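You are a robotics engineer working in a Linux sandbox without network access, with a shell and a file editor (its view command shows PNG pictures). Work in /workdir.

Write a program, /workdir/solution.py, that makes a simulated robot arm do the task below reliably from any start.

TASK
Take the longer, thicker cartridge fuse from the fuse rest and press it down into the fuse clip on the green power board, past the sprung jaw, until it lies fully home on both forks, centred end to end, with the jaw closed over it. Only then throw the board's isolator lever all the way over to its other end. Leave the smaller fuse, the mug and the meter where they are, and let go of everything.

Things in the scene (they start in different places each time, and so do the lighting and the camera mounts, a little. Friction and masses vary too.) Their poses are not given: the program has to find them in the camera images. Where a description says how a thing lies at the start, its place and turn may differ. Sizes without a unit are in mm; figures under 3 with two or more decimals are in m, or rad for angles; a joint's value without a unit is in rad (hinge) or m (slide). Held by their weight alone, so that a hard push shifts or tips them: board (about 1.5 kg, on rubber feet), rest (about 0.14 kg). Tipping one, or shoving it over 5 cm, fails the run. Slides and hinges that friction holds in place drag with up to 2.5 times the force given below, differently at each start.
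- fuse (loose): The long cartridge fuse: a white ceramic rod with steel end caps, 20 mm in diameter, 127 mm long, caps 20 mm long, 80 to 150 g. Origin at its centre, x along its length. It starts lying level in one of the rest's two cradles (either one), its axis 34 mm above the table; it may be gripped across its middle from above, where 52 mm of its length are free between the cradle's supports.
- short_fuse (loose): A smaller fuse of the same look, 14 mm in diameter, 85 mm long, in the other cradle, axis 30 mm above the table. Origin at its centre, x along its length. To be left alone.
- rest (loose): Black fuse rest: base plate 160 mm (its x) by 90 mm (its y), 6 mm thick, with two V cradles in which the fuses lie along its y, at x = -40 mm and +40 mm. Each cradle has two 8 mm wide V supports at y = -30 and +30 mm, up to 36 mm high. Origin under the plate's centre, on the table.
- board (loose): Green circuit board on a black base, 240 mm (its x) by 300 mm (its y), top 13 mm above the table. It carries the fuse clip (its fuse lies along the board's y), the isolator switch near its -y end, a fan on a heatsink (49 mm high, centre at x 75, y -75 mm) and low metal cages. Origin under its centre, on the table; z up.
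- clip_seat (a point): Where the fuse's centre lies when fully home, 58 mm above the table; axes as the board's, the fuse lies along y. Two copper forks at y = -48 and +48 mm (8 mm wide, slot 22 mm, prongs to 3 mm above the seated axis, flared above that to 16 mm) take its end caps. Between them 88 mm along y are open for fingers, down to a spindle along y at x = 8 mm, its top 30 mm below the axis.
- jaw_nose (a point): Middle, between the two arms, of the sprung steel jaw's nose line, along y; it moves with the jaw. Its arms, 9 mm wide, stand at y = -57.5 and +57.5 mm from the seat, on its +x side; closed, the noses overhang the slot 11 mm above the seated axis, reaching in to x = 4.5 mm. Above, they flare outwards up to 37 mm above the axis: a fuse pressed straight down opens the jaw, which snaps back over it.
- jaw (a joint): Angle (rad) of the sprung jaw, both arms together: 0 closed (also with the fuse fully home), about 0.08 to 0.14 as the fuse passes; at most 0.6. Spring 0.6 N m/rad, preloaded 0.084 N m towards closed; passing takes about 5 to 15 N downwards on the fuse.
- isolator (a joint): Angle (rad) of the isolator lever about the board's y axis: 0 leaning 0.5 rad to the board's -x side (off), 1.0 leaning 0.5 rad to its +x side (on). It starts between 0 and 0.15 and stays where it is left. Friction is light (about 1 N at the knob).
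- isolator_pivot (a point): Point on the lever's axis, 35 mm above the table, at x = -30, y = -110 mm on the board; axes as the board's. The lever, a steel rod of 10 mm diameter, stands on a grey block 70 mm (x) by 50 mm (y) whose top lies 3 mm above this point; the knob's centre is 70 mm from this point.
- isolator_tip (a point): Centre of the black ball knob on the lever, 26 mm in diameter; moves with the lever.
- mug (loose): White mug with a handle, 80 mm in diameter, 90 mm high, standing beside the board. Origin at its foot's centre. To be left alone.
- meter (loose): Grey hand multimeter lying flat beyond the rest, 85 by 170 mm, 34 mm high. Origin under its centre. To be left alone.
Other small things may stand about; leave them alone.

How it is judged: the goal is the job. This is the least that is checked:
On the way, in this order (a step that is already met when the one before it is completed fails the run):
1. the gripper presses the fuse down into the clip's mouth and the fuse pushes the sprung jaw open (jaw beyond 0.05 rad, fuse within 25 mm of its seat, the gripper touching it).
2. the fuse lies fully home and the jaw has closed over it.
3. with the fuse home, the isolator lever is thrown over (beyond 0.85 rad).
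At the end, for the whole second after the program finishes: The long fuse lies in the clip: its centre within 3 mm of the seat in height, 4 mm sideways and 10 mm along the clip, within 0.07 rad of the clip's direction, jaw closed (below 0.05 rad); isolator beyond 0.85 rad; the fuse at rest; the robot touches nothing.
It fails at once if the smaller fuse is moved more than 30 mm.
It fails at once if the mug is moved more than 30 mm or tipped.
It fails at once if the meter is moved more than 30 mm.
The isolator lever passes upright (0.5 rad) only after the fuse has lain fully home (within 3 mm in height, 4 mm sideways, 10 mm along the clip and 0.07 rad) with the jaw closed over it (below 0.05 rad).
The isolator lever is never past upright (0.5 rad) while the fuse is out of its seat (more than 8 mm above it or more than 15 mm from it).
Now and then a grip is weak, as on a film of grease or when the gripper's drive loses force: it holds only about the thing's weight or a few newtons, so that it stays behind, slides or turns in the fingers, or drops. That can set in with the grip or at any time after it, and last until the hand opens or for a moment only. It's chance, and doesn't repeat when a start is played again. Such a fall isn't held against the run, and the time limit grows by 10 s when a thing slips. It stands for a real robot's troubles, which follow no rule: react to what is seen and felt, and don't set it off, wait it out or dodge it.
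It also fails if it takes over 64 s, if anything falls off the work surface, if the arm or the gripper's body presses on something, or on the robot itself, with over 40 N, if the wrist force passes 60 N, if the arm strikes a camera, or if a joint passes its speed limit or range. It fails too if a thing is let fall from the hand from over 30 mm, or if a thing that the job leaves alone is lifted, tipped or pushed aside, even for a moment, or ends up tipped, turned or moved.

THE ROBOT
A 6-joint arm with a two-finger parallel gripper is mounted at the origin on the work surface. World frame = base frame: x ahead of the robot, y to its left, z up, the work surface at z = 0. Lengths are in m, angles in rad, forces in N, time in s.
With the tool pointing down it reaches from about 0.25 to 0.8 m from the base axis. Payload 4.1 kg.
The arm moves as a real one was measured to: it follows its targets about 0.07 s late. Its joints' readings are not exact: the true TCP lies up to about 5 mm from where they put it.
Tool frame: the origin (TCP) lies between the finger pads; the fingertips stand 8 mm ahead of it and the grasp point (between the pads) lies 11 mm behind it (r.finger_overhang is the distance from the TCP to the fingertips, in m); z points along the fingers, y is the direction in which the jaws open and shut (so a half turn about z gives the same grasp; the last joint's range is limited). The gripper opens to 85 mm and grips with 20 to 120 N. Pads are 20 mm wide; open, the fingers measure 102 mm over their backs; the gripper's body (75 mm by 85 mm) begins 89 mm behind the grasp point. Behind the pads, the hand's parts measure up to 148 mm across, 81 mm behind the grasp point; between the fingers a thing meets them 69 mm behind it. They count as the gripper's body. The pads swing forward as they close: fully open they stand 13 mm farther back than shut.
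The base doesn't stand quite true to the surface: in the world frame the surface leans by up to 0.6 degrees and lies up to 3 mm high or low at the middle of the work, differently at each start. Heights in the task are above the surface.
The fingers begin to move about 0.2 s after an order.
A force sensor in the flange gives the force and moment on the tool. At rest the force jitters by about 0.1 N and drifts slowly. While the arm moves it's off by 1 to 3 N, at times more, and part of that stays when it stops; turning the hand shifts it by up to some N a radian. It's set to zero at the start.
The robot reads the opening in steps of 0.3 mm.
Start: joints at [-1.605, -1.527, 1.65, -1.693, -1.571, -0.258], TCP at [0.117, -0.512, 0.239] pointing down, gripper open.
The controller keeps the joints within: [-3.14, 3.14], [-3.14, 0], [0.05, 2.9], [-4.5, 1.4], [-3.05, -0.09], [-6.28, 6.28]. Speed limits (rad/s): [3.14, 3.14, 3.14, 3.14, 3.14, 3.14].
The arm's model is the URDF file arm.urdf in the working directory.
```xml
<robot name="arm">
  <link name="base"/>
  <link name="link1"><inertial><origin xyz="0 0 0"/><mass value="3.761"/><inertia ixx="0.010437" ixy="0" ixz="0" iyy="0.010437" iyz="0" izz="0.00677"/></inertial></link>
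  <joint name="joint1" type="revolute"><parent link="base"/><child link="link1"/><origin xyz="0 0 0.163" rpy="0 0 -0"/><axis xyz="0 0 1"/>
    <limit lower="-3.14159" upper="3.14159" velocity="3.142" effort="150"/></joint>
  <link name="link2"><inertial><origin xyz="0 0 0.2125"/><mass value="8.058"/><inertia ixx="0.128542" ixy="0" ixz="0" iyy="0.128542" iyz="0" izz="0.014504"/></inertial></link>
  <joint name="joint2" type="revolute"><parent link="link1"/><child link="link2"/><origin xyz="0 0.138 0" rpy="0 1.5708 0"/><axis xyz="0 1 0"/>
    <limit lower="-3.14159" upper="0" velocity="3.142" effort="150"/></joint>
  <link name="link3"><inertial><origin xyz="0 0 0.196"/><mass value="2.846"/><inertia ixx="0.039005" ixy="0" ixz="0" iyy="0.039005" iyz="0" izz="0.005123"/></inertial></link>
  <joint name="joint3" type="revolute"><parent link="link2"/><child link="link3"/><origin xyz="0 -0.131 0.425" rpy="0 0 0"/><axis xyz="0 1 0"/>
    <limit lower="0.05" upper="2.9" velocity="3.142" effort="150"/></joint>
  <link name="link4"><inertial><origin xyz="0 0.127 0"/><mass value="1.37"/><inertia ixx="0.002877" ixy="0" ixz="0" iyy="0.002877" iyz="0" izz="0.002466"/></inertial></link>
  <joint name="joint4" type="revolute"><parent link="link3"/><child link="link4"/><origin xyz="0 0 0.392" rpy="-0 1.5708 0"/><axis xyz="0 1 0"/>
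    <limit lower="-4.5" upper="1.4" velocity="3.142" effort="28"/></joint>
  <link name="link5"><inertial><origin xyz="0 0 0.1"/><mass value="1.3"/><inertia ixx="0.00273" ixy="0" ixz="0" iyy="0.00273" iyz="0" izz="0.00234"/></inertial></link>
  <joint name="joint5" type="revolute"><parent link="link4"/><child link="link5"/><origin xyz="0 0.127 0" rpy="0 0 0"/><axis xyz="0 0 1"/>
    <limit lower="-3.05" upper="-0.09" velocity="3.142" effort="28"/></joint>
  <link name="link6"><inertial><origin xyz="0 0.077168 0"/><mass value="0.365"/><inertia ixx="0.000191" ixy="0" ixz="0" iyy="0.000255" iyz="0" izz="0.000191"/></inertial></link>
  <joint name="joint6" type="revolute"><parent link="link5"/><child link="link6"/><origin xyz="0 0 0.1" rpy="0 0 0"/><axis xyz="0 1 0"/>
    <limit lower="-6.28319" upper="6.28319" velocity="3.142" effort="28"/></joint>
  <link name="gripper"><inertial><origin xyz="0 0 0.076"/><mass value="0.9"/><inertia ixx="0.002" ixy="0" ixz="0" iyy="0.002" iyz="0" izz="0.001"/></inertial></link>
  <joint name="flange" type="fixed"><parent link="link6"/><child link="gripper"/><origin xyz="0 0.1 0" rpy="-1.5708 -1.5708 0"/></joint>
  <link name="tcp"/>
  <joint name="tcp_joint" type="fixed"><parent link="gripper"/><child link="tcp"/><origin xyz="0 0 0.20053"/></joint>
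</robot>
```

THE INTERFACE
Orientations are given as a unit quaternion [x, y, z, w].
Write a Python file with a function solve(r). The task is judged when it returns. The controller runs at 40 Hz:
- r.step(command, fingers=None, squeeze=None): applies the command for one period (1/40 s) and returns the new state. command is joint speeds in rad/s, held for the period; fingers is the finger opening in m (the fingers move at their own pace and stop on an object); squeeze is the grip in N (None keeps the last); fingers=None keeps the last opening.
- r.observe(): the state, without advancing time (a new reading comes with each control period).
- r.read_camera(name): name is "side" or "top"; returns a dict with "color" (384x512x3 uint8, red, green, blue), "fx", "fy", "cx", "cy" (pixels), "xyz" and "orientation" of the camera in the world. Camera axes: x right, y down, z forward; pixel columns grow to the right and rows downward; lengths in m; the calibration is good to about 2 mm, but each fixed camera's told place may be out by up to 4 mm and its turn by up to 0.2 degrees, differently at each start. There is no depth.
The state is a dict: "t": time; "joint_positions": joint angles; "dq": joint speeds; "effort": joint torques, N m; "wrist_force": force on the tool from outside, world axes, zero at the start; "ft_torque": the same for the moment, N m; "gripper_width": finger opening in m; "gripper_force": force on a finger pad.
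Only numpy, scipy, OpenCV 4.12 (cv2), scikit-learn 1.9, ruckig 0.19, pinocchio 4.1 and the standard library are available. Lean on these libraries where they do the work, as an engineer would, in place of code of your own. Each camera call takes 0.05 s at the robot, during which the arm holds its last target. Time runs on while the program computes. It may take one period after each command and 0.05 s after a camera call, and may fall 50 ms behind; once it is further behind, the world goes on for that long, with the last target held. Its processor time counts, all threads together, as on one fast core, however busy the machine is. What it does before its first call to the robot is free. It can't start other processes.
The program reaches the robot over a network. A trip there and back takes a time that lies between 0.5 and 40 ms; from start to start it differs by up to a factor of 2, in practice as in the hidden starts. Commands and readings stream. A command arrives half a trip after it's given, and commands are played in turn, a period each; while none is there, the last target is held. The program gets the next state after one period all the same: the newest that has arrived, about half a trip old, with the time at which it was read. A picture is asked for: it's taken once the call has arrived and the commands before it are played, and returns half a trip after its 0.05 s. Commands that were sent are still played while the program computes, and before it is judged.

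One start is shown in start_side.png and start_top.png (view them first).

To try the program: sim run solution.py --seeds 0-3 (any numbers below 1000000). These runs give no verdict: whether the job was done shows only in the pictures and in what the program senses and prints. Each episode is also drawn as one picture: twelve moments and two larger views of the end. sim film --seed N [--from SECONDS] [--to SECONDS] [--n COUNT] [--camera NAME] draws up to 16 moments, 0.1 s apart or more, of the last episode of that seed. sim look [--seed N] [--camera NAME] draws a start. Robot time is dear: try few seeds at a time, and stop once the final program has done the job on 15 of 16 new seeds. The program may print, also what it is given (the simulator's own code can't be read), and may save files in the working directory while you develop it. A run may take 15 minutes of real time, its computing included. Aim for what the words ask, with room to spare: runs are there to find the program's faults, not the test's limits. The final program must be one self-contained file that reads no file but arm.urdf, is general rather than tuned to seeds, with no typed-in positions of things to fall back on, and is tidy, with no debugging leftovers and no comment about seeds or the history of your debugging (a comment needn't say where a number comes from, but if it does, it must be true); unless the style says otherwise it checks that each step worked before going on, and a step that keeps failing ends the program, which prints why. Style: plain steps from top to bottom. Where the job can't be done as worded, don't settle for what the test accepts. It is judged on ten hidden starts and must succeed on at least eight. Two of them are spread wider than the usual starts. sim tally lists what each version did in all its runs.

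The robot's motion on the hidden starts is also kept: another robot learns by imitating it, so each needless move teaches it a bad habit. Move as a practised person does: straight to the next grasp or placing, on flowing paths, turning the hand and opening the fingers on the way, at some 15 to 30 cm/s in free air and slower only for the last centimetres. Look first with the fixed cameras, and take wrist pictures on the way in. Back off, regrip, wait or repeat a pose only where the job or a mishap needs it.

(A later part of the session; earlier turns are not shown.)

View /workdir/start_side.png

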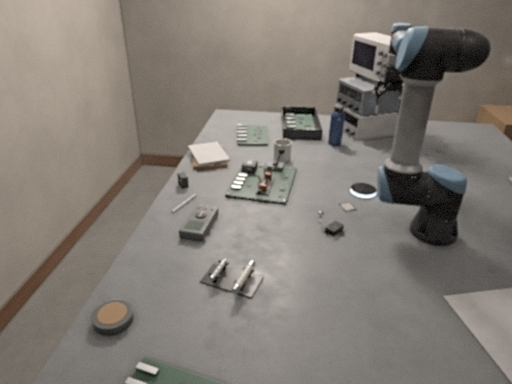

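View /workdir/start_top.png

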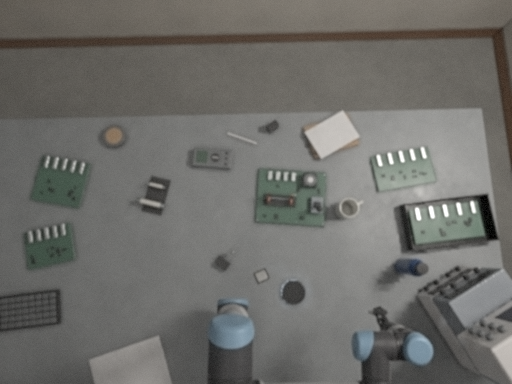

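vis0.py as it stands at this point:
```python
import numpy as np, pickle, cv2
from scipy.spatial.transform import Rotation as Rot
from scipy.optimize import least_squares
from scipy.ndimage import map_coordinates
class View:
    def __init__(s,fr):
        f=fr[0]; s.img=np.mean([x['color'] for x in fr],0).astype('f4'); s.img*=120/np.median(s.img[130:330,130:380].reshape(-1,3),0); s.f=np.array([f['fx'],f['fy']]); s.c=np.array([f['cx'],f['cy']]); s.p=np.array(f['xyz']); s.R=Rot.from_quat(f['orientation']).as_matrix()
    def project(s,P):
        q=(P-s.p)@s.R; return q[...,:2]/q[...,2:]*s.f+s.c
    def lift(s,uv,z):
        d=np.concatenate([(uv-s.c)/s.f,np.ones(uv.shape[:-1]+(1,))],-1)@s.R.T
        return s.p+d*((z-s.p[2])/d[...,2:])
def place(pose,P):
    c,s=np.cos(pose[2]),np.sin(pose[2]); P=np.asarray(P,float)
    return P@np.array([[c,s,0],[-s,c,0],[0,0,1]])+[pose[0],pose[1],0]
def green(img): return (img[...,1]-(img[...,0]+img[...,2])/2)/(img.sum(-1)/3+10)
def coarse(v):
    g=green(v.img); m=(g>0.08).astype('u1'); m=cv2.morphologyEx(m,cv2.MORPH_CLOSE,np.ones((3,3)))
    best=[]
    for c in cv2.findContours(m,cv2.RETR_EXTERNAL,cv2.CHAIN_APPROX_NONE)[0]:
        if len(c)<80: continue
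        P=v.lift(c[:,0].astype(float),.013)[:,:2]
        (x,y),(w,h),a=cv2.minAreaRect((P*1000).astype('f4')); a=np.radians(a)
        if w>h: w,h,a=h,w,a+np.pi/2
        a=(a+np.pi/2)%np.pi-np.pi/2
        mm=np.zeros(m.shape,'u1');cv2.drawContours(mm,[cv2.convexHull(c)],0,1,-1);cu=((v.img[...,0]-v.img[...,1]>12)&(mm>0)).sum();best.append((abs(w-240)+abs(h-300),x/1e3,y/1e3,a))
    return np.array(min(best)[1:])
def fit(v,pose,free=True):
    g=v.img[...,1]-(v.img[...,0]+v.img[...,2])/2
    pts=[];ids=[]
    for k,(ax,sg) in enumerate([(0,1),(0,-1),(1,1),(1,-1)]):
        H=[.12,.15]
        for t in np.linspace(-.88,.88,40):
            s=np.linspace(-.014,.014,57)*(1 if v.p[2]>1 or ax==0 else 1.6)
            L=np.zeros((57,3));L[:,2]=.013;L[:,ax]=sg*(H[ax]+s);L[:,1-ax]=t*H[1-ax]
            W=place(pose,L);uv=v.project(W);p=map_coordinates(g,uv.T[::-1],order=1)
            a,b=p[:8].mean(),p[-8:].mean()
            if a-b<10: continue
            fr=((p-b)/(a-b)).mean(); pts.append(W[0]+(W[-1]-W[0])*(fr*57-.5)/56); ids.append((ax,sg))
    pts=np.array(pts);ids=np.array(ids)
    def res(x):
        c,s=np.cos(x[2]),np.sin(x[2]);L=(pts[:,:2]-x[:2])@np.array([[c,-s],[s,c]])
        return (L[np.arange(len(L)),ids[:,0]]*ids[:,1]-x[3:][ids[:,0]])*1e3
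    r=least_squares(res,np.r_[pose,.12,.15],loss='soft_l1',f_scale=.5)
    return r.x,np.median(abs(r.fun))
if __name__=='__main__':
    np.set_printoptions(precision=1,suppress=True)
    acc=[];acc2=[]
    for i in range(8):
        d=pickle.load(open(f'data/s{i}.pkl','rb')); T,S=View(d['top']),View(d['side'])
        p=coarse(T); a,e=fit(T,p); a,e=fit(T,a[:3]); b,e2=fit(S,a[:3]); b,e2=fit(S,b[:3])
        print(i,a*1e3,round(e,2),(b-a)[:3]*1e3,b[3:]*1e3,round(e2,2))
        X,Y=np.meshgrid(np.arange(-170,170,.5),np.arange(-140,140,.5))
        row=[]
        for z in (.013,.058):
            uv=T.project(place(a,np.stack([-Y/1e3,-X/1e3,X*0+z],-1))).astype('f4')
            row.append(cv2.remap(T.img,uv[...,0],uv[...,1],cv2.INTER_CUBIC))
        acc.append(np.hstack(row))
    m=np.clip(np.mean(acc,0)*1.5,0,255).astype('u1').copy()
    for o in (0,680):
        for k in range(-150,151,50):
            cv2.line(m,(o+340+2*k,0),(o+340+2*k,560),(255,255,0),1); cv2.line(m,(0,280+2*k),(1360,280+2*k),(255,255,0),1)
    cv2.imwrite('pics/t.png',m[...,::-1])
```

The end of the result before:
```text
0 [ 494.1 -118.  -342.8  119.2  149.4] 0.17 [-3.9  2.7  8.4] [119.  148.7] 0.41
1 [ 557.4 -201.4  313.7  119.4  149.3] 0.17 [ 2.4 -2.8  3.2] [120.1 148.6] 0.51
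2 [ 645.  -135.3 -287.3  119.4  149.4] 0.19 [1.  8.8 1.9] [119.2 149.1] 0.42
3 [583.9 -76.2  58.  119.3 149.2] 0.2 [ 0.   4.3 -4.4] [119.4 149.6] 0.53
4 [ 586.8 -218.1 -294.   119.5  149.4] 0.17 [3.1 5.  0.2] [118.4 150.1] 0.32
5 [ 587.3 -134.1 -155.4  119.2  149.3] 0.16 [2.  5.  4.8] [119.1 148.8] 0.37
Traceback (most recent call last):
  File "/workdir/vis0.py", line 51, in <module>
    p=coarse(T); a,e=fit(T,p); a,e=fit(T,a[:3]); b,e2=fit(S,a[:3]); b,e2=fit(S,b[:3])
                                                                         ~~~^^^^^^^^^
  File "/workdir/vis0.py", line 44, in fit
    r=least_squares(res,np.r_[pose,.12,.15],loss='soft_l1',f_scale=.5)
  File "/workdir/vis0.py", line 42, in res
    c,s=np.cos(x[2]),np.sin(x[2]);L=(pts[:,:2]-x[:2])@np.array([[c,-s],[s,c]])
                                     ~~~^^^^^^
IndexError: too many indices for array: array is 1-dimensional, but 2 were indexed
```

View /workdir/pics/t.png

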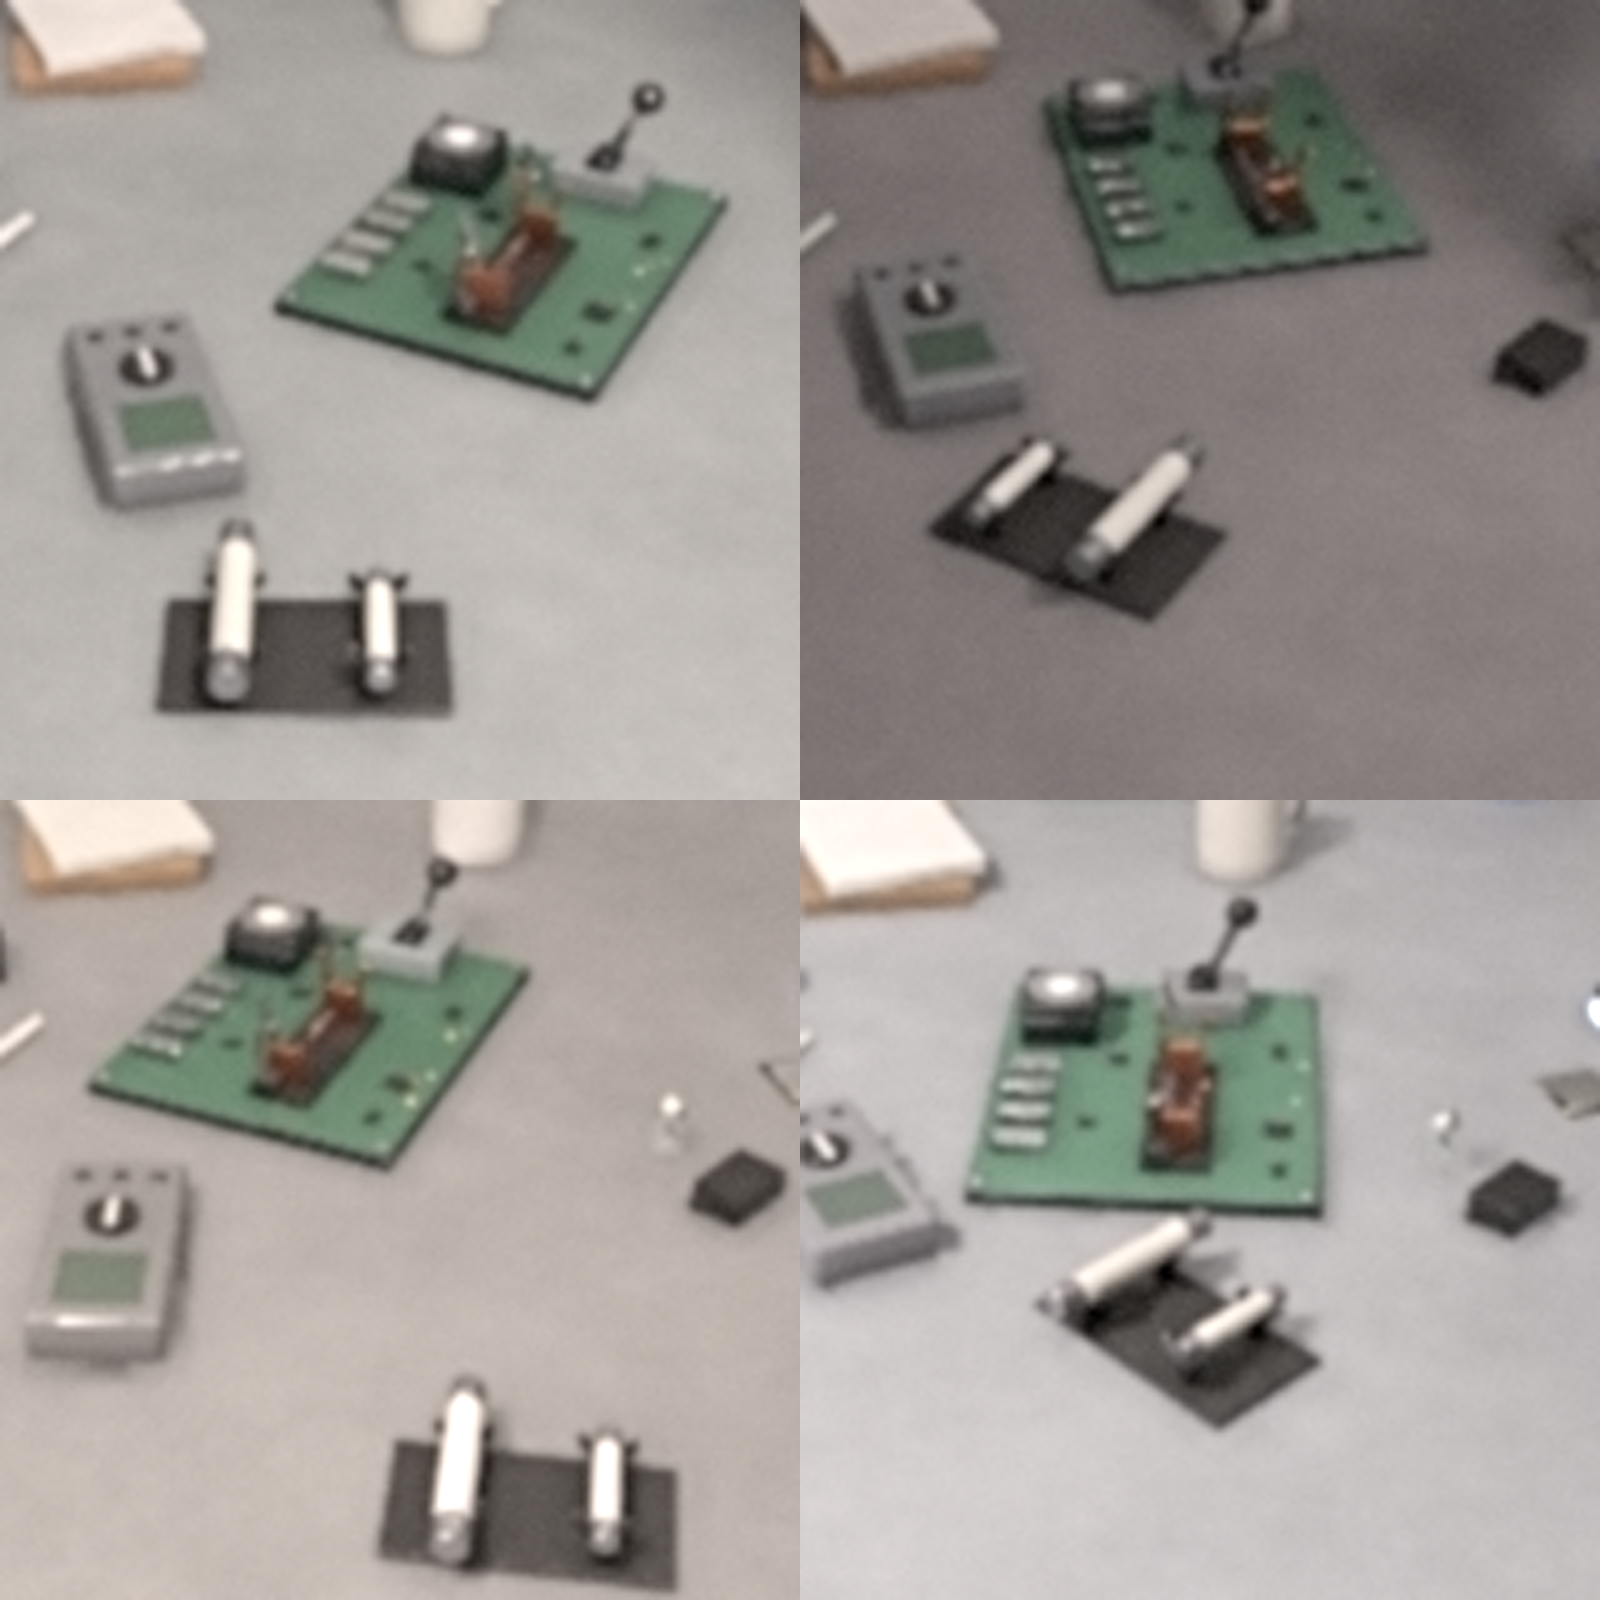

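```bash
cd /workdir; sed -i 's/if a-b<10/if a-b<5/' vis0.py; python vis0.py 2>&1 | tail -12; python - <<'E'
from vis0 import *
for i in range(8):
    d=pickle.load(open(f'data/s{i}.pkl','rb')); T,S=View(d['top']),View(d['side'])
    p=coarse(T); P=place(p,np.array([[-.06,0.0,.013]]))
    print(i,p,[ (v.img[tuple(np.round(v.project(P)[0]).astype(int)[::-1])].round(),np.median(d[n][0]['color'][130:330,130:380].reshape(-1,3),0)) for v,n in ((T,'top'),(S,'side'))])
E
```

```text
0 [ 495.  -118.4 -342.8  119.8  149.4] 0.22 [-4.5  2.4  7.5] [119.3 149.2] 0.5
1 [ 558.1 -201.3  314.1  119.9  149.3] 0.21 [ 1.8 -3.1  1.5] [120.  148.7] 0.52
2 [ 646.3 -135.7 -288.   120.2  149.4] 0.26 [0.5 8.8 3. ] [119.6 149.3] 0.46
3 [585.3 -76.2  57.  120.1 149.3] 0.26 [-0.   4.1 -2.8] [120.2 149.8] 0.6
4 [ 587.1 -218.3 -293.7  119.7  149.5] 0.25 [3.5 4.9 1. ] [118.8 150.1] 0.35
5 [ 588.3 -134.3 -155.4  119.8  149.3] 0.19 [2.6 4.5 4.6] [120.  149.2] 0.42
6 [552.6 -75.6 -84.9 119.8 149.5] 0.31 [ 0.9 -0.  -2.7] [120.1 149.9] 0.34
7 [ 460.6 -186.  -193.8  119.8  148.9] 0.19 [3.6 1.7 2.6] [120.  149.2] 0.31
0 [ 0.49420282 -0.11793073 -0.34389932] [(array([80., 96., 86.], dtype=float32), array([141., 142., 140.])), (array([69., 89., 76.], dtype=float32), array([137., 133., 130.]))]
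1 [ 0.55650049 -0.20137103  0.31189458] [(array([ 93., 114., 101.], dtype=float32), array([145., 142., 140.])), (array([68., 79., 63.], dtype=float32), array([94., 88., 87.]))]
2 [ 0.64388763 -0.1355914  -0.29117579] [(array([77., 97., 85.], dtype=float32), array([116., 115., 114.])), (array([66., 91., 77.], dtype=float32), array([143., 136., 130.]))]
3 [ 0.58307361 -0.07669611  0.0610408 ] [(array([ 84., 102.,  89.], dtype=float32), array([130., 130., 131.])), (array([73., 96., 81.], dtype=float32), array([147., 143., 143.]))]
4 [ 0.58608533 -0.21770102 -0.28920092] [(array([ 86., 103.,  91.], dtype=float32), array([135., 136., 134.])), (array([ 81., 103.,  89.], dtype=float32), array([132., 129., 126.]))]
5 [ 0.58683228 -0.13415776 -0.15725074] [(array([ 86., 110.,  95.], dtype=float32), array([122., 122., 122.])), (array([ 79., 108.,  92.], dtype=float32), array([143., 137., 135.]))]
6 [ 0.55196429 -0.07518246 -0.08188994] [(array([65., 78., 71.], dtype=float32), array([126., 126., 123.])), (array([50., 69., 59.], dtype=float32), array([100.,  96.,  91.]))]
7 [ 0.45817999 -0.18569302 -0.19495045] [(array([73., 89., 79.], dtype=float32), array([131., 129., 132.])), (array([70., 88., 77.], dtype=float32), array([141., 136., 136.]))]
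```

View /workdir/pics/t.png

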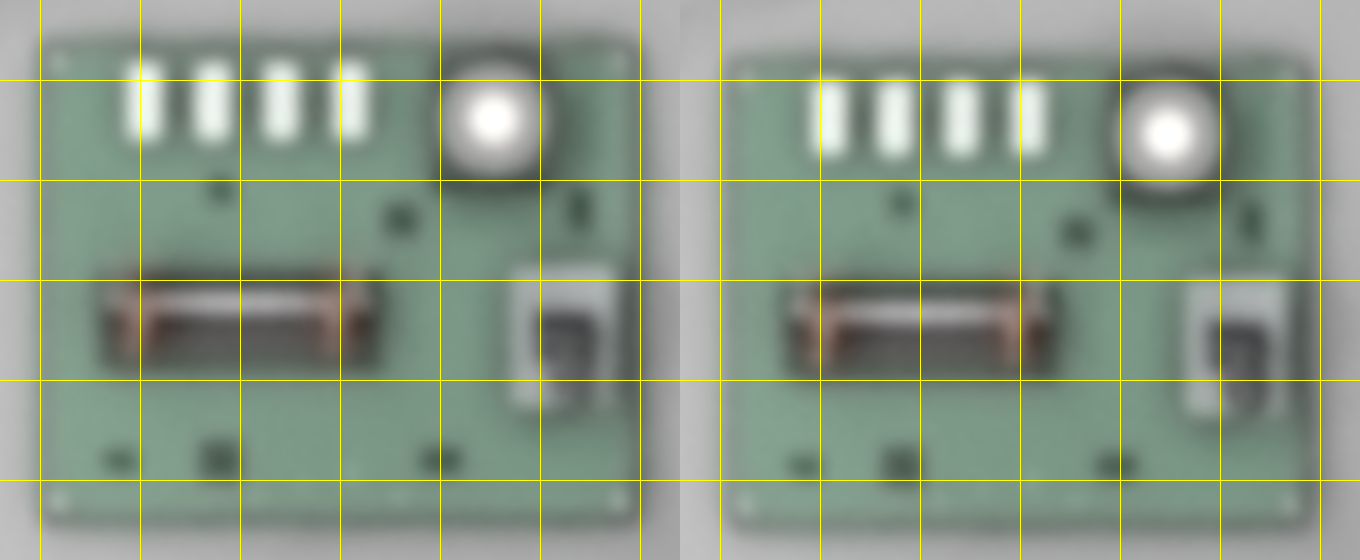

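```bash
cd /workdir; cat > vis1.py <<'E'
import numpy as np, pickle, cv2, time, itertools
from scipy.spatial.transform import Rotation as Rot
from scipy.optimize import least_squares
from vis0 import View, place, coarse, fit
def box(c,size): return np.array(c)+np.array(list(itertools.product((-.5,.5),repeat=3)))*size
RING=np.array([[np.cos(a),0,np.sin(a)] for a in np.arange(12)*np.pi/6])*1.017
def rod(y0,y1,r): return np.vstack([RING*r+[0,y0,0],RING*r+[0,y1,0]])
def fuse_parts(L,r,cap): return [rod(-L/2,-L/2+cap,r),rod(-L/2+cap,L/2-cap,r),rod(L/2-cap,L/2,r)]
LONG=fuse_parts(.127,.01,.02); SHORT=fuse_parts(.085,.007,.014)
def cover(view,P,gu,gv):
    h=cv2.convexHull(view.project(P).astype('f4'))[:,0].astype(float)
    e=np.roll(h,-1,0)-h; e/=np.linalg.norm(e,axis=1)[:,None]+1e-9
    d=(e[:,0,None,None]*(gv[None,:,None]-h[:,1,None,None])-e[:,1,None,None]*(gu[None,None,:]-h[:,0,None,None])).min(0)
    return np.clip(d+.5,0,1)
def layers(view,parts,gu,gv,blur):
    free=np.ones((len(gv),len(gu))); out=[]
    for P in parts:
        a=cover(view,P,gu,gv)*free; free=free-a; out.append(a)
    out.append(free)
    return np.stack([cv2.GaussianBlur(a,(0,0),blur) for a in out],-1)
def near_first(view,parts): return sorted(parts,key=lambda P:np.linalg.norm(P.mean(0)-view.p))
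def fit_shape(view,model,x0,blur=.9,dbg=None,margin=3):
    x=np.array(x0,float)
    uv=view.project(np.vstack(model(x))); lo=np.floor(uv.min(0)-7).astype(int); hi=np.ceil(uv.max(0)+7).astype(int)
    gu,gv=np.arange(lo[0],hi[0]),np.arange(lo[1],hi[1]); g=view.img[lo[1]:hi[1],lo[0]:hi[0]].mean(-1)
    U,V=np.meshgrid(np.linspace(-1,1,len(gu)),np.linspace(-1,1,len(gv)))
    m=cv2.dilate((layers(view,model(x),gu,gv,blur)[...,-1]<.5).astype('u1'),cv2.getStructuringElement(cv2.MORPH_ELLIPSE,(2*margin+1,)*2))>0
    w=np.ones(m.sum())
    def basis(x):
        L=layers(view,model(x),gu,gv,blur)[m]; return np.c_[L,L[:,-1]*U[m],L[:,-1]*V[m]]
    for it in range(12):
        B=basis(x); c=np.linalg.lstsq(B*w[:,None],g[m]*w,rcond=1e-4)[0]; f=B@c; r=g[m]-f
        w=1/np.sqrt(1+(r/10)**2)
        J=np.stack([(basis(x+d)@c-f)/3e-4 for d in np.eye(len(x))*3e-4],1)
        dx=np.linalg.lstsq(np.c_[J/1e3,B]*w[:,None],r*w,rcond=1e-6)[0][:len(x)]/1e3
        x+=dx
        if abs(dx[:2]).max()<5e-5: break
    if dbg is not None:
        s=g*0; s[m]=f; dbg.append(np.hstack([cv2.resize(a,(280,280),interpolation=cv2.INTER_CUBIC) for a in (g,s)]))
    return x,r.std(),it,c
def rest_model(view):
    def model(x):
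        L=near_first(view,[place(x,P+[.04,x[3],.034]) for P in LONG]); S=near_first(view,[place(x,P+[-.04,x[4],.03]) for P in SHORT])
        return L+S+[place(x,box([0,0,.003],[.16,.09,.006]))]
    return model
def plan(view,z,step=.004):
    X,Y=np.meshgrid(np.arange(.1,.95,step),np.arange(-.65,.75,step),indexing='ij')
    uv=view.project(np.stack([X,Y,X*0+z],-1)).astype('f4')
    return cv2.remap(view.img,uv[...,0],uv[...,1],cv2.INTER_LINEAR),X,Y
def find_rest(T):
    im,X,Y=plan(T,.02); g=im.mean(-1); a=np.arange(-24,25)*.004; A,B=np.meshgrid(a,a,indexing='ij'); best=[]
    for yaw in np.arange(0,2*np.pi,np.pi/24):
        x=A*np.cos(yaw)+B*np.sin(yaw); y=-A*np.sin(yaw)+B*np.cos(yaw)
        ins=lambda cx,w,h: np.clip(np.minimum(w/2-abs(x-cx),h/2-abs(y))/.004+.5,0,1)
        t=-ins(0,.16,.09); t+=(1.2-t)*np.maximum(ins(.04,.02,.11),ins(-.04,.014,.07))
        s=cv2.matchTemplate(g,cv2.GaussianBlur(t,(0,0),1).astype('f4'),cv2.TM_CCOEFF_NORMED)
        i,j=np.unravel_index(s.argmax(),s.shape); best.append((s[i,j],X[i+24,j+24],Y[i+24,j+24],yaw))
    best.sort(reverse=True); b=np.array(best)
    other=[q[0] for q in b if np.hypot(*(q[1:3]-b[0,1:3]))>.1]; flip=[q[0] for q in b if np.cos(q[3]-b[0,3])<0]
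    return b[0],other[0],flip[0]
if __name__=='__main__':
    np.set_printoptions(precision=1,suppress=True,linewidth=160); cv2.setNumThreads(1); rows=[]
    for i in range(8):
        d=pickle.load(open(f'data/s{i}.pkl','rb')); T,S=View(d['top']),View(d['side'])
        t=time.process_time(); b,o,f=find_rest(T); t1=time.process_time(); dbg=[]
        a,e,it,c=fit_shape(T,rest_model(T),np.r_[b[1:],0,0],dbg=dbg); s,e2,it2,c2=fit_shape(S,rest_model(S),a,dbg=dbg)
        print(i,'%.2f %.2f %.2f'%(b[0],o,f),a*1e3,round(e,1),it,(s-a)[:3]*1e3,s[3:]*1e3,round(e2,1),it2,'t %.2f %.2f'%(t1-t,time.process_time()-t1))
        rows.append(np.hstack(dbg))
    cv2.imwrite('pics/t.png',np.clip(np.vstack(rows[:6]),0,255).astype('u1'))
E
OMP_NUM_THREADS=1 OPENBLAS_NUM_THREADS=1 python vis1.py
```

```text
0 0.87 0.56 0.74 [586.4 329.1 130.7  -7.7  -5.2] 9.0 5 [-6.9 -5.2  0.9] [-4.6  7. ] 11.7 7 t 0.16 0.34
1 0.92 0.50 0.79 [ 615.   244.5 2692.5    8.9    5.8] 11.5 10 [ 4.4 -5.9  2.1] [ 8.  -2.2] 13.4 9 t 0.18 0.59
2 0.86 0.54 0.72 [463.  355.1  -7.   -2.6  -6.9] 14.1 6 [-0.   3.3 -4.8] [ 0.6 -5.5] 13.5 5 t 0.15 0.30
3 0.87 0.51 0.78 [ 539.1  198.5 5601.    -0.1   -2.4] 8.0 6 [  0.2   0.5 -10.1] [ 0.5 -2.5] 15.9 3 t 0.14 0.24
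4 0.88 0.48 0.75 [ 460.8  232.2 3053.    -1.6   -2.5] 8.9 3 [3.  2.6 2.2] [ 2.  -0.9] 10.6 4 t 0.15 0.22
5 0.81 0.54 0.71 [ 367.6  279.  5726.8    8.3   -0.2] 16.3 6 [ 2.5 -2.8  0.7] [5.7 7.4] 12.5 6 t 0.15 0.37
6 0.91 0.49 0.82 [ 541.9  272.2 6049.6   -6.    -5.4] 8.2 5 [ 3.1 -0.9  1.8] [-5.5 -3.7] 15.1 4 t 0.15 0.28
7 0.87 0.50 0.78 [ 509.3  275.1 3201.7    6.     0.2] 9.2 5 [ 2.4 -2.9 -6.3] [0.6 1.7] 11.3 7 t 0.15 0.34
```

View /workdir/pics/t.png

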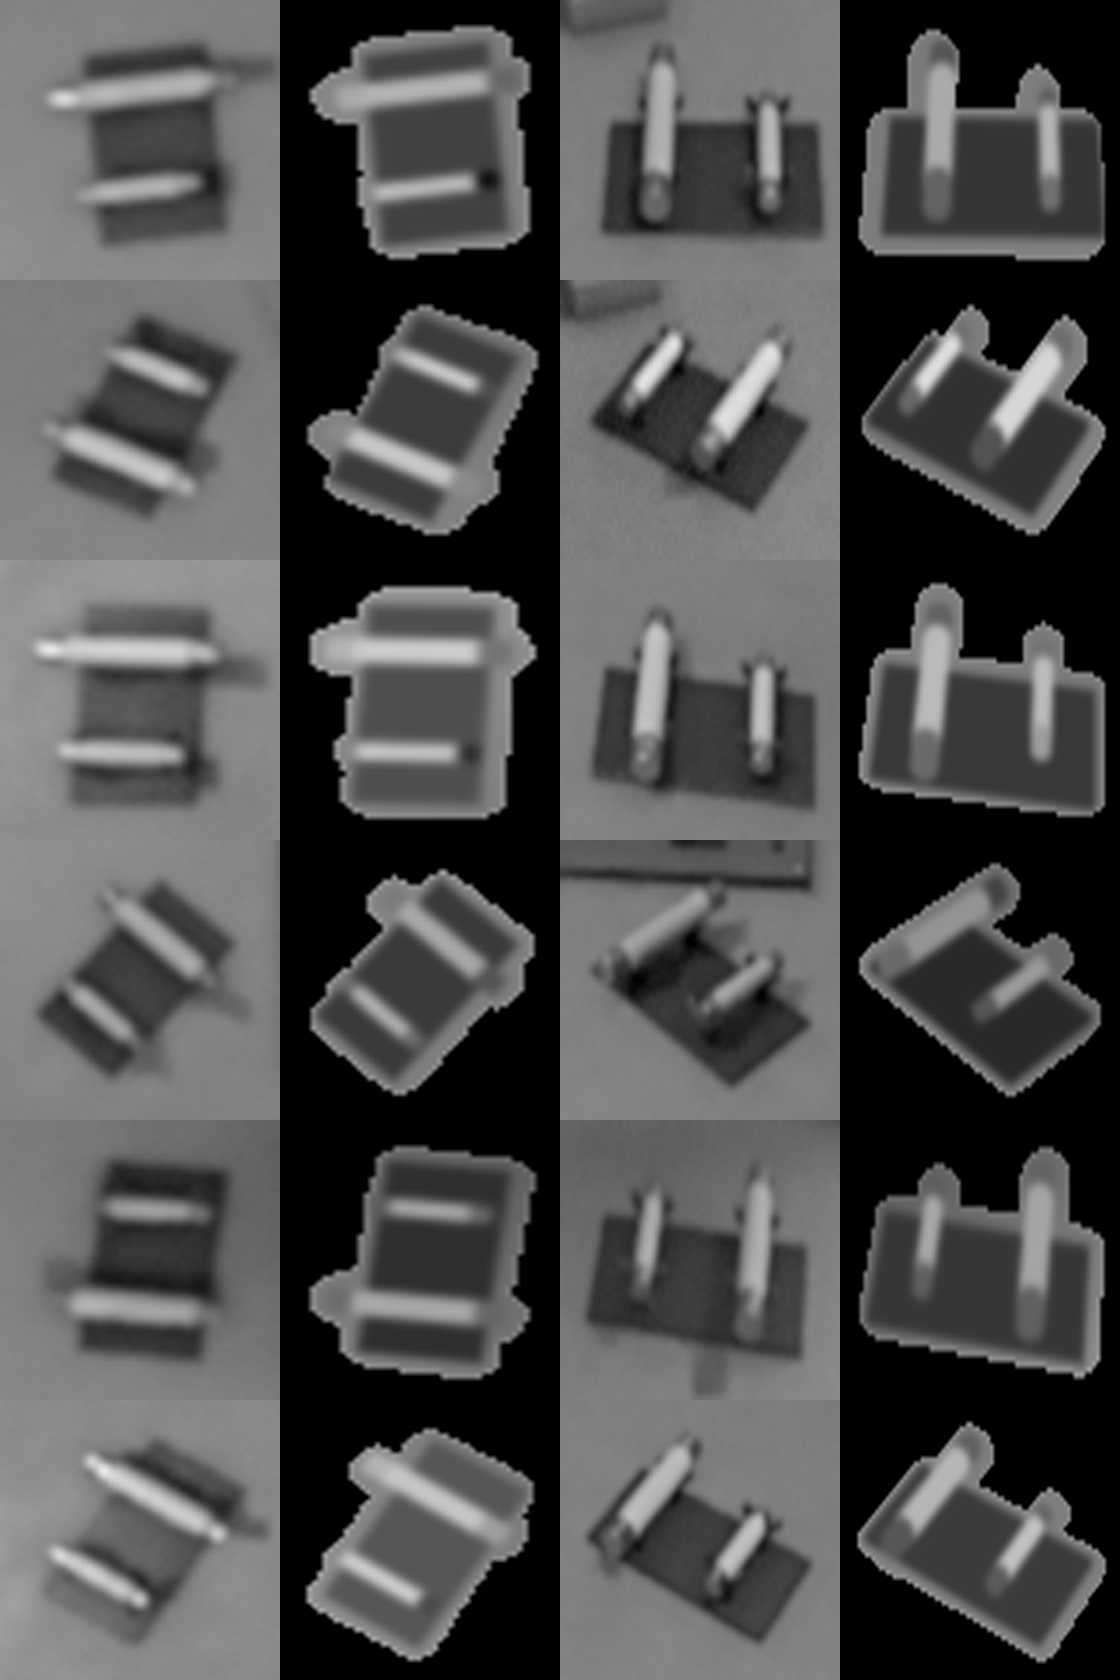

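```bash
cd /workdir; cat > vis2.py <<'E'
from vis1 import *
import sys
def fit_shape(view,model,x0,blur=.9,dbg=None,margin=3,gam=2.2):
    x=np.array(x0,float)
    uv=view.project(np.vstack(model(x))); lo=np.floor(uv.min(0)-7).astype(int); hi=np.ceil(uv.max(0)+7).astype(int)
    gu,gv=np.arange(lo[0],hi[0]),np.arange(lo[1],hi[1]); g0=view.img[lo[1]:hi[1],lo[0]:hi[0]].mean(-1); g=(g0/120)**gam*120/gam
    U,V=np.meshgrid(np.linspace(-1,1,len(gu)),np.linspace(-1,1,len(gv)))
    m=cv2.dilate((layers(view,model(x),gu,gv,blur)[...,-1]<.5).astype('u1'),cv2.getStructuringElement(cv2.MORPH_ELLIPSE,(2*margin+1,)*2))>0
    w0=(np.maximum(g0[m],90)/120)**(1-gam); w=w0
    def basis(x):
        L=layers(view,model(x),gu,gv,blur)[m]; return np.c_[L,L[:,-1]*U[m],L[:,-1]*V[m]]
    for it in range(12):
        B=basis(x); c=np.linalg.lstsq(B*w[:,None],g[m]*w,rcond=1e-4)[0]; f=B@c; r=g[m]-f
        w=w0/np.sqrt(1+(r*w0/10)**2)
        J=np.stack([(basis(x+d)@c-f)/3e-4 for d in np.eye(len(x))*3e-4],1)
        dx=np.linalg.lstsq(np.c_[J/1e3,B]*w[:,None],r*w,rcond=1e-6)[0][:len(x)]/1e3
        x+=dx
        if abs(dx[:2]).max()<5e-5: break
    f0=(np.maximum(f,0)*gam/120)**(1/gam)*120
    if dbg is not None:
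        s=g*0; s[m]=f0; dbg.append(np.hstack([cv2.resize(a,(280,280),interpolation=cv2.INTER_CUBIC) for a in (g0,s)]))
    return x,np.abs(f0-g0[m]).mean(),it,c
if __name__=='__main__':
  np.set_printoptions(precision=1,suppress=True,linewidth=160); cv2.setNumThreads(1)
  D=[]
  for i in range(8):
    d=pickle.load(open(f'data/s{i}.pkl','rb')); T,S=View(d['top']),View(d['side']); D.append((T,S,find_rest(T)[0]))
  for gam in (1,1.6,2.2):
   for blur in (.6,.8,1.):
    o=[]
    for T,S,b in D:
        a,e,it,c=fit_shape(T,rest_model(T),np.r_[b[1:],0,0],blur,gam=gam); s,e2,it2,c2=fit_shape(S,rest_model(S),a,blur,gam=gam); o.append([e,e2,a[3]*1e3,s[3]*1e3])
    o=np.array(o); print(gam,blur,o[:,:2].mean(0),o[:,2],o[:,3])
E
export OMP_NUM_THREADS=1 OPENBLAS_NUM_THREADS=1; python vis2.py
```

```text
1 0.6 [8.3 9. ] [-5.9  8.1 -3.3  0.2 -1.8  7.5 -6.8  5.8] [-5.2  8.6  1.   1.1  1.5  4.8 -6.7  0.8]
1 0.8 [7.6 8.8] [-7.1  8.6 -2.7  0.  -1.7  8.4 -6.4  6. ] [-4.7  8.2  0.8  0.7  1.8  5.6 -6.3  0.7]
1 1.0 [7.6 9. ] [-8.1  8.9 -2.6 -0.3 -1.5  8.5 -5.5  3.9] [-4.6  7.9  0.6  0.3  2.1  6.  -3.6  0.4]
1.6 0.6 [8.1 9.1] [-4.5  8.2 -3.2  0.3 -1.9  6.7 -6.2  5.6] [-5.4  8.5  0.6  0.8  1.9  4.7 -4.9  1.2]
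1.6 0.8 [7.5 9.1] [-6.9  8.6 -2.2  0.1 -1.9  8.6 -3.8  5.6] [-5.3  8.1  0.5  0.1  2.2  5.2  0.3  0.9]
1.6 1.0 [7.8 9.3] [-7.8  9.4 -2.  -0.1 -1.6  8.3 -2.3  3.9] [-5.2  8.2  0.5 -0.5  2.5  5.6  1.6  1. ]
2.2 0.6 [8.  9.4] [-4.5  8.1 -2.8  0.3 -2.1  6.7 -5.4  5.7] [-5.9  8.3  0.2 -0.   2.3  4.8 -3.8  1.6]
2.2 0.8 [7.8 9.5] [-6.5  8.2 -1.7  0.1 -2.  10.  -2.5  5.5] [-5.7  8.6  0.1 -0.5  2.4  5.9  1.3  1.6]
2.2 1.0 [ 8.4 10.1] [-7.1  8.8 -1.5 -0.1 -1.5  8.3  1.4  3.3] [-5.6  8.9  0.3 -1.2  2.7  5.8  3.2  1.3]
```

```bash
cd /workdir; cat > v3.py <<'E'
from vis1 import *
rows=[]
for i in range(8):
    d=pickle.load(open(f'data/s{i}.pkl','rb')); T,S=View(d['top']),View(d['side']); b=find_rest(T)[0]
    a=fit_shape(T,rest_model(T),np.r_[b[1:],0,0])[0]; s=fit_shape(S,rest_model(S),a)[0]
    row=[]
    for v,p in ((T,a),(S,s)):
        Y,X=np.meshgrid(np.arange(-90,90,.45),np.arange(-25,25,.45))
        sg=np.sign(np.cos(p[2]))
        uv=v.project(place(p,np.stack([X*sg+40,Y*sg+p[3]*1e3,X*0+34],-1)/1e3)).astype('f4'); im=cv2.remap(v.img,uv[...,0],uv[...,1],cv2.INTER_CUBIC)
        ch=np.repeat((100+10*(im[...,0]-im[...,2]))[...,None],3,-1)
        for q in (im,ch):
            for y in (-63.5,-43.5,43.5,63.5): q[:25,int((y+90)/.45)]=(255,0,0)
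            row.append(q)
    rows.append(np.hstack(row))
cv2.imwrite('pics/t.png',np.clip(np.vstack(rows)[...,::-1],0,255).astype('u1'))
E
python v3.py
```

View /workdir/pics/t.png

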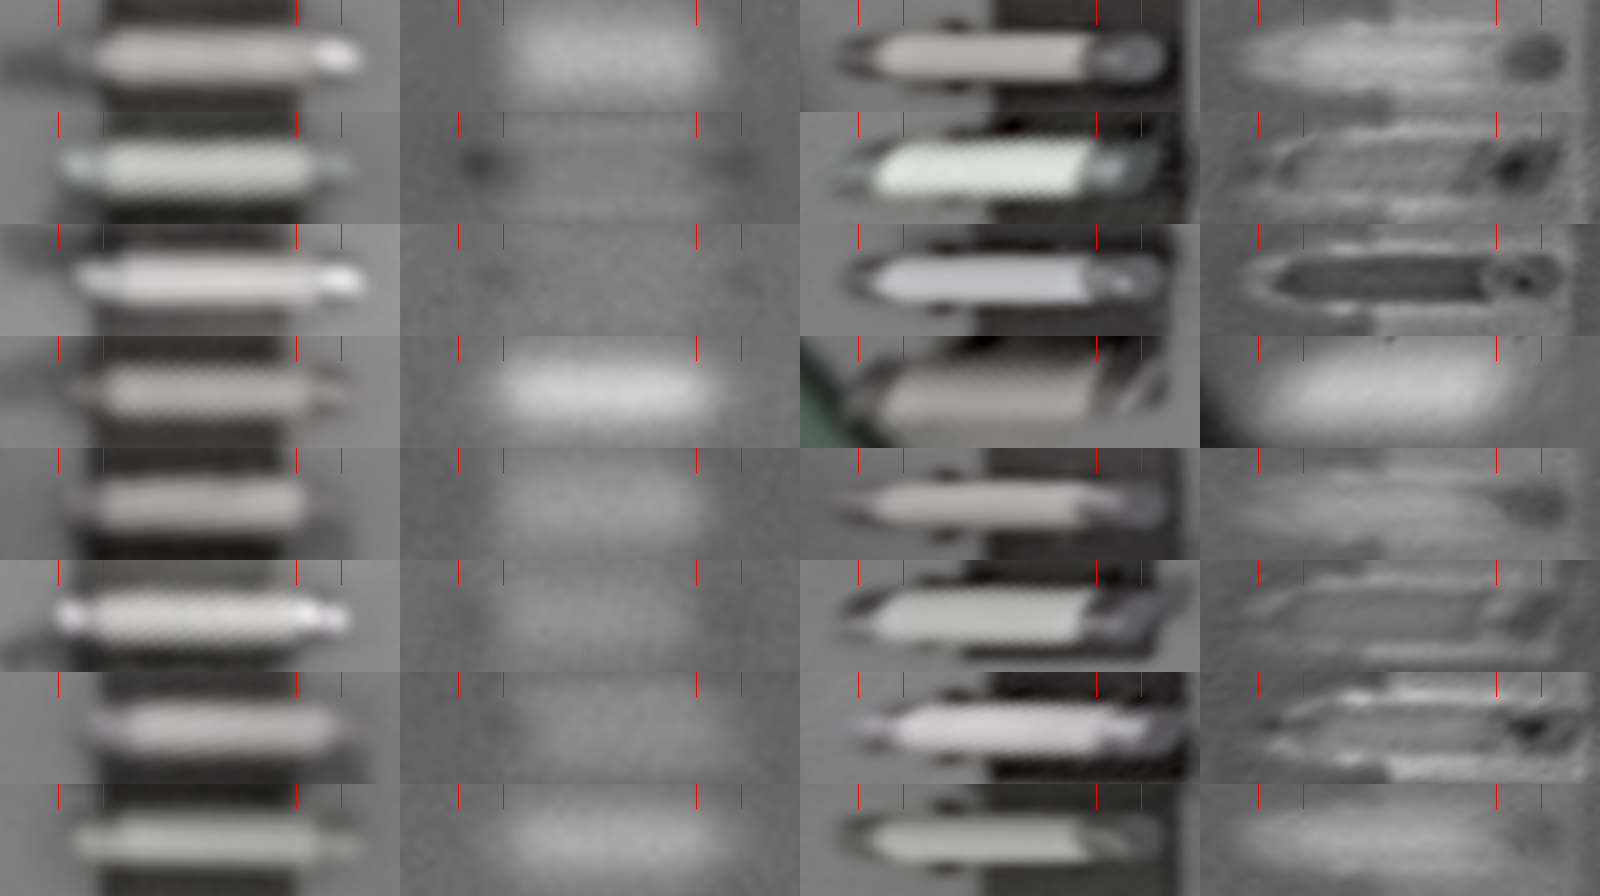

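```bash
cd /workdir; python - <<'E'
from vis1 import *
import json
o=[]
for i in range(8):
    d=pickle.load(open(f'data/s{i}.pkl','rb')); T,S=View(d['top']),View(d['side']); b=find_rest(T)[0]
    a=fit_shape(T,rest_model(T),np.r_[b[1:],0,0])[0]; s=fit_shape(S,rest_model(S),a)[0]
    p=fit(T,fit(T,coarse(T))[0][:3])[0]; p2=fit(S,fit(S,p[:3])[0][:3])[0]
    r=a.copy(); r[0]=(a[0]+s[0])/2; p[0]=(p[0]+p2[0])/2
    o.append(dict(key=T.p[0],fuse=[*place(r,[.04,s[3],.034]),(r[2]+np.pi/2)%np.pi-np.pi/2],board=list(p[:3])))
json.dump(o,open('data/poses.json','w'))
E
cat > exp1.py <<'E'
import numpy as np, pickle, json, pinocchio as pin
from scipy.interpolate import BSpline
from scipy.spatial.transform import Rotation as Rot
DT=.025
def place(pose,P):
    c,s=np.cos(pose[2]),np.sin(pose[2]); P=np.asarray(P,float)
    return P@np.array([[c,s,0],[-s,c,0],[0,0,1]])+[pose[0],pose[1],0]
class Arm:
    def __init__(s,r):
        s.m=pin.buildModelFromUrdf('arm.urdf'); s.d=s.m.createData(); s.f=s.m.getFrameId('tcp'); s.r=r; s.st=r.observe(); s.q=np.array(s.st['joint_positions']); s.pose=s.fk(s.q); s.log=[]; s.tag=''; s.fing=None; s.sq=None
    def fk(s,q):
        pin.framesForwardKinematics(s.m,s.d,np.array(q)); M=s.d.oMf[s.f]; R=M.rotation
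        return np.r_[M.translation-.008*R[:,2],np.arctan2(R[1,1],R[0,1])]
    def step(s,p):
        y=np.array([np.cos(p[3]),np.sin(p[3]),0]); z=np.array([0,0,-1.]); R=np.c_[np.cross(y,z),y,z]; q=s.q.copy()
        for _ in range(2):
            J=pin.computeFrameJacobian(s.m,s.d,q,s.f,pin.LOCAL_WORLD_ALIGNED); pin.framesForwardKinematics(s.m,s.d,q); M=s.d.oMf[s.f]
            q+=np.linalg.solve(J,np.r_[p[:3]+.008*z-M.translation,pin.log3(R@M.rotation.T)])
        v=np.clip((q-s.q)/DT,-2,2); s.q+=v*DT; s.pose=np.array(p); s.st=s.r.step(v,s.fing,s.sq)
        s.log.append((s.tag,s.pose.copy(),s.fk(s.st['joint_positions']),s.st))
    def wait(s,t):
        for _ in range(round(t/DT)): s.step(s.pose)
    def move(s,pts,v=.28):
        P=np.array([s.pose]+list(pts)); k=min(3,len(P)-1); kn=np.r_[[0]*k,np.linspace(0,1,len(P)-k+1),[1]*k]
        C=BSpline(kn,P,k)(np.linspace(0,1,300)); ds=np.linalg.norm(np.diff(C,axis=0)*[1,1,1,.15],axis=1); S=np.r_[0,np.cumsum(ds)]
        V=np.minimum(v,np.sqrt(2*np.minimum(.6*S,.3*(S[-1]-S)))); T=np.r_[0,np.cumsum(2*ds/(V[1:]+V[:-1]))]
        u=np.interp(np.arange(-5,T[-1]/DT+7)*DT,T,S); u=np.convolve(u,np.ones(6)/6,'valid')
        for x in u: s.step(np.array([np.interp(x,S,c) for c in C.T]))
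def solve(r):
    P=json.load(open('data/poses.json')); a=Arm(r); pics={}
    def snap(n): pics[n]=dict(pose=a.pose.copy(),**{c:[r.read_camera(c)] for c in ('top','side')})
    snap('start'); i=int(np.argmin([abs(p['key']-pics['start']['top'][0]['xyz'][0]) for p in P])); f=np.array(P[i]['fuse']); b=P[i]['board']; print(i,a.pose,f,b)
    k=np.round((a.pose[3]+1.2-f[3])/np.pi); f[3]+=k*np.pi; yb=b[2]+k*np.pi
    up=lambda p,z: np.r_[p[:2],z,p[3]]
    a.fing=.05; a.sq=40; a.tag='reach'
    mid=(a.pose+f)/2; mid[0]+=.15; mid[2]=.23
    a.move([mid,up(f,.19),up(f,.11),f]); a.wait(.2); snap('pre')
    a.tag='close'; a.fing=0; a.wait(1.); snap('grip')
    seat=np.r_[place(b,[-.02,.05,.058]),yb]; a.tag='carry'
    a.move([up(f,.08),up(f,.16),up(seat,.17),up(seat,.115)]); a.wait(.3); snap('hover')
    a.tag='press'; F0=np.array(a.st['wrist_force']); lat=np.array([np.cos(b[2]),np.sin(b[2]),0])
    for n in range(400):
        F=np.array(a.st['wrist_force'])-F0; p=a.pose.copy()
        if F[2]>22 or p[2]<.048: break
        p[2]-=DT*(.03 if p[2]>.09 else .012); fl=F@lat; p[:3]+=lat*DT*np.clip(.002*np.sign(fl)*max(abs(fl)-4,0),-.015,.015); a.step(p)
    a.tag='hold'; a.wait(.3); snap('seated'); a.tag='open'; a.fing=.046; a.wait(.7)
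    kn=lambda t,dx=0: np.r_[place(b,[-.03+.07*np.sin(t)+dx,-.11,.035+.07*np.cos(t)]),yb]
    a.tag='tolever'; k0=kn(-.43); a.move([up(a.pose,.11),up(a.pose,.17),up(k0,.17),up(k0,.14),k0]); a.wait(.1); snap('lever')
    a.tag='throw'; F0=np.array(a.st['wrist_force'])
    for t in np.r_[np.linspace(-.43,.35,40),np.linspace(.355,.5,20)]: a.step(kn(t,.01*min(1,(t+.43)*4)-.005*(t>-9)*min(1,(t+.43)*4)))
    for n in range(60):
        if (np.array(a.st['wrist_force'])-F0)@lat<-6: break
        a.step(a.pose+np.r_[lat*.012*DT,0])
    a.tag='hold2'; a.wait(.3); snap('thrown'); a.tag='leave'; p=a.pose-np.r_[lat*.008,0]; a.move([p,up(p,.13),up(p,.2)]); a.wait(.1); snap('end')
    pickle.dump((pics,a.log,b,f),open(f'data/e{i}.pkl','wb'))
E
sim run exp1.py --seeds 0-1
```

```text
seed 0: ran (20.12 s)
  peaks (forces smoothed over 0.04 s; joint_speed as a share of its limit): {'wrist_N': 29.83, 'joint_speed': 0.22}
  printed:
    0 [ 0.11650626 -0.51189573  0.24714848 -2.91779265] [0.62325149 0.32975077 0.034      0.13065974] [0.49270132036278425, -0.11839693209664831, -0.3428245889737833]
seed 1: ran (22.41 s, 0.05 s of it while the program computed)
  peaks (forces smoothed over 0.04 s; joint_speed as a share of its limit): {'wrist_N': 25.81, 'joint_speed': 0.32}
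  printed:
    1 [ 0.11651241 -0.51189433  0.24714848 -2.91779265] [ 0.57773931  0.25464894  0.034      -0.44909809] [0.5589822999067711, -0.20127917117323257, 0.31407056908580117]
seed 0 drawn, picture: /workdir/pics/film_10_0.png
seed 1 drawn, picture: /workdir/pics/film_10_1.png
2 run
```

View /workdir/pics/film_10_0.png

```bash
cd /workdir; cat > v4.py <<'E'
from vis1 import *
np.set_printoptions(precision=1,suppress=True,linewidth=170)
rows=[]
for i in (0,1):
    pics,log,b,f=pickle.load(open(f'data/e{i}.pkl','rb'))
    for c in ('top','side'):
        row=[]
        for n in ('pre','hover','seated','thrown','end'):
            v=View(pics[n][c]); u=v.project(pics[n if n!='end' else 'seated']['pose'][:3]).round().astype(int)
            row.append(cv2.resize(v.img[u[1]-40:u[1]+40,u[0]-40:u[0]+40],None,fx=5,fy=5,interpolation=cv2.INTER_CUBIC))
        rows.append(np.hstack(row))
    c,s=np.cos(b[2]),np.sin(b[2]); R=np.array([[c,-s,0],[s,c,0],[0,0,1]])
    for k,(tag,p,m,st) in enumerate(log):
        if (tag in('close','press','hold','open','throw','hold2') and k%3==0) or k%25==0:
            print(tag,'%.2f'%st['t'],(p[:3]-[b[0],b[1],0])@R*1e3,(m-p)[:3]@R*1e3,st['wrist_force']@R,st['ft_torque']@R*100,'%.1f %.1f'%(st['gripper_width']*1e3,st['gripper_force']))
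cv2.imwrite('pics/t.png',np.clip(np.vstack(rows)[...,::-1]*1.2,0,255).astype('u1'))
E
python v4.py
```

View /workdir/pics/t.png

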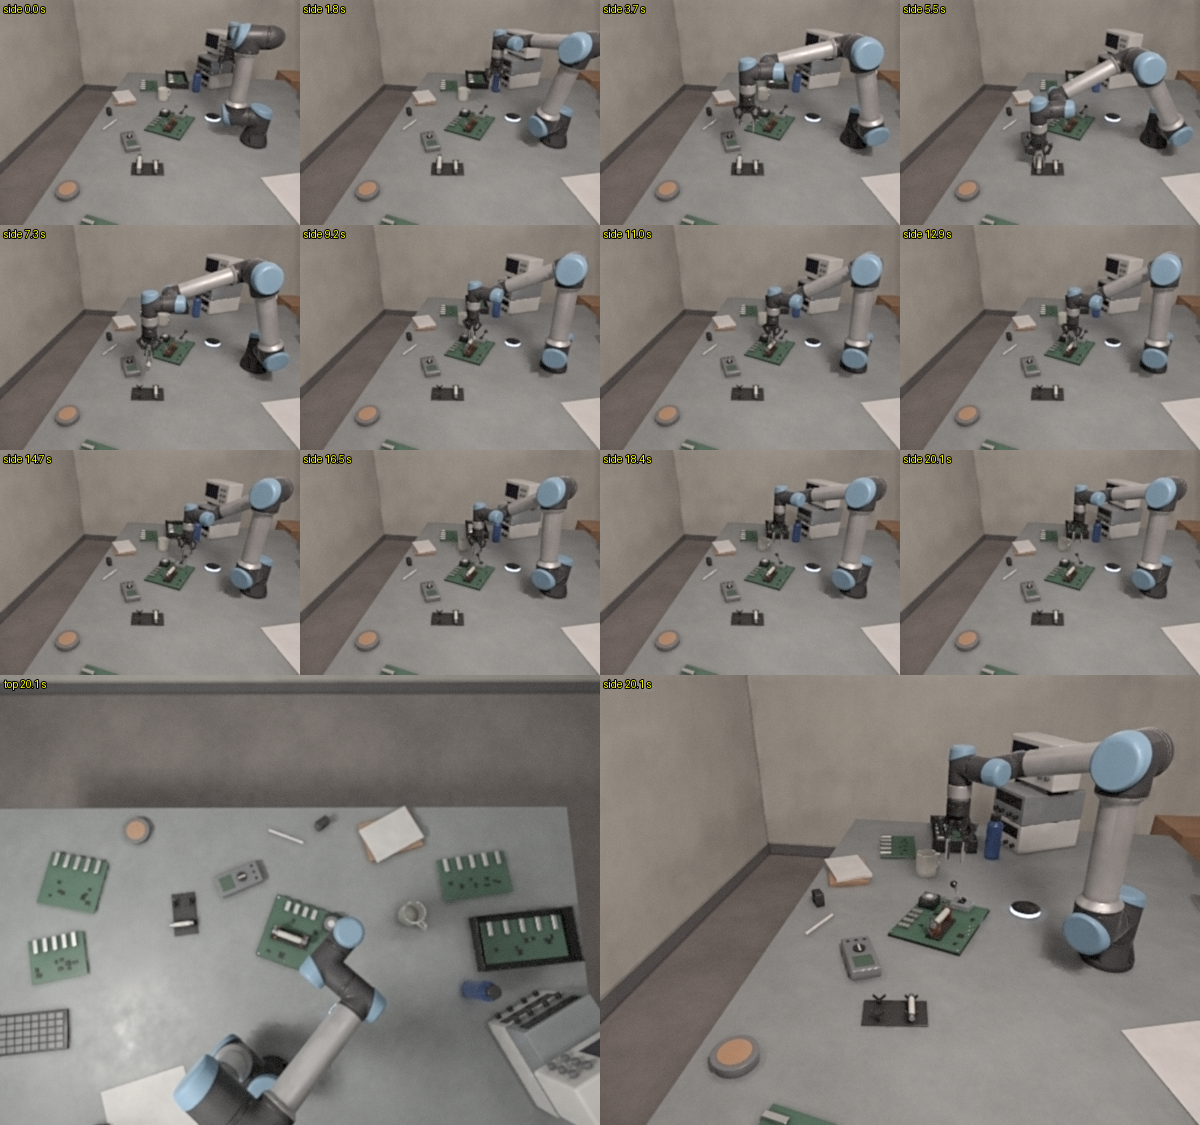

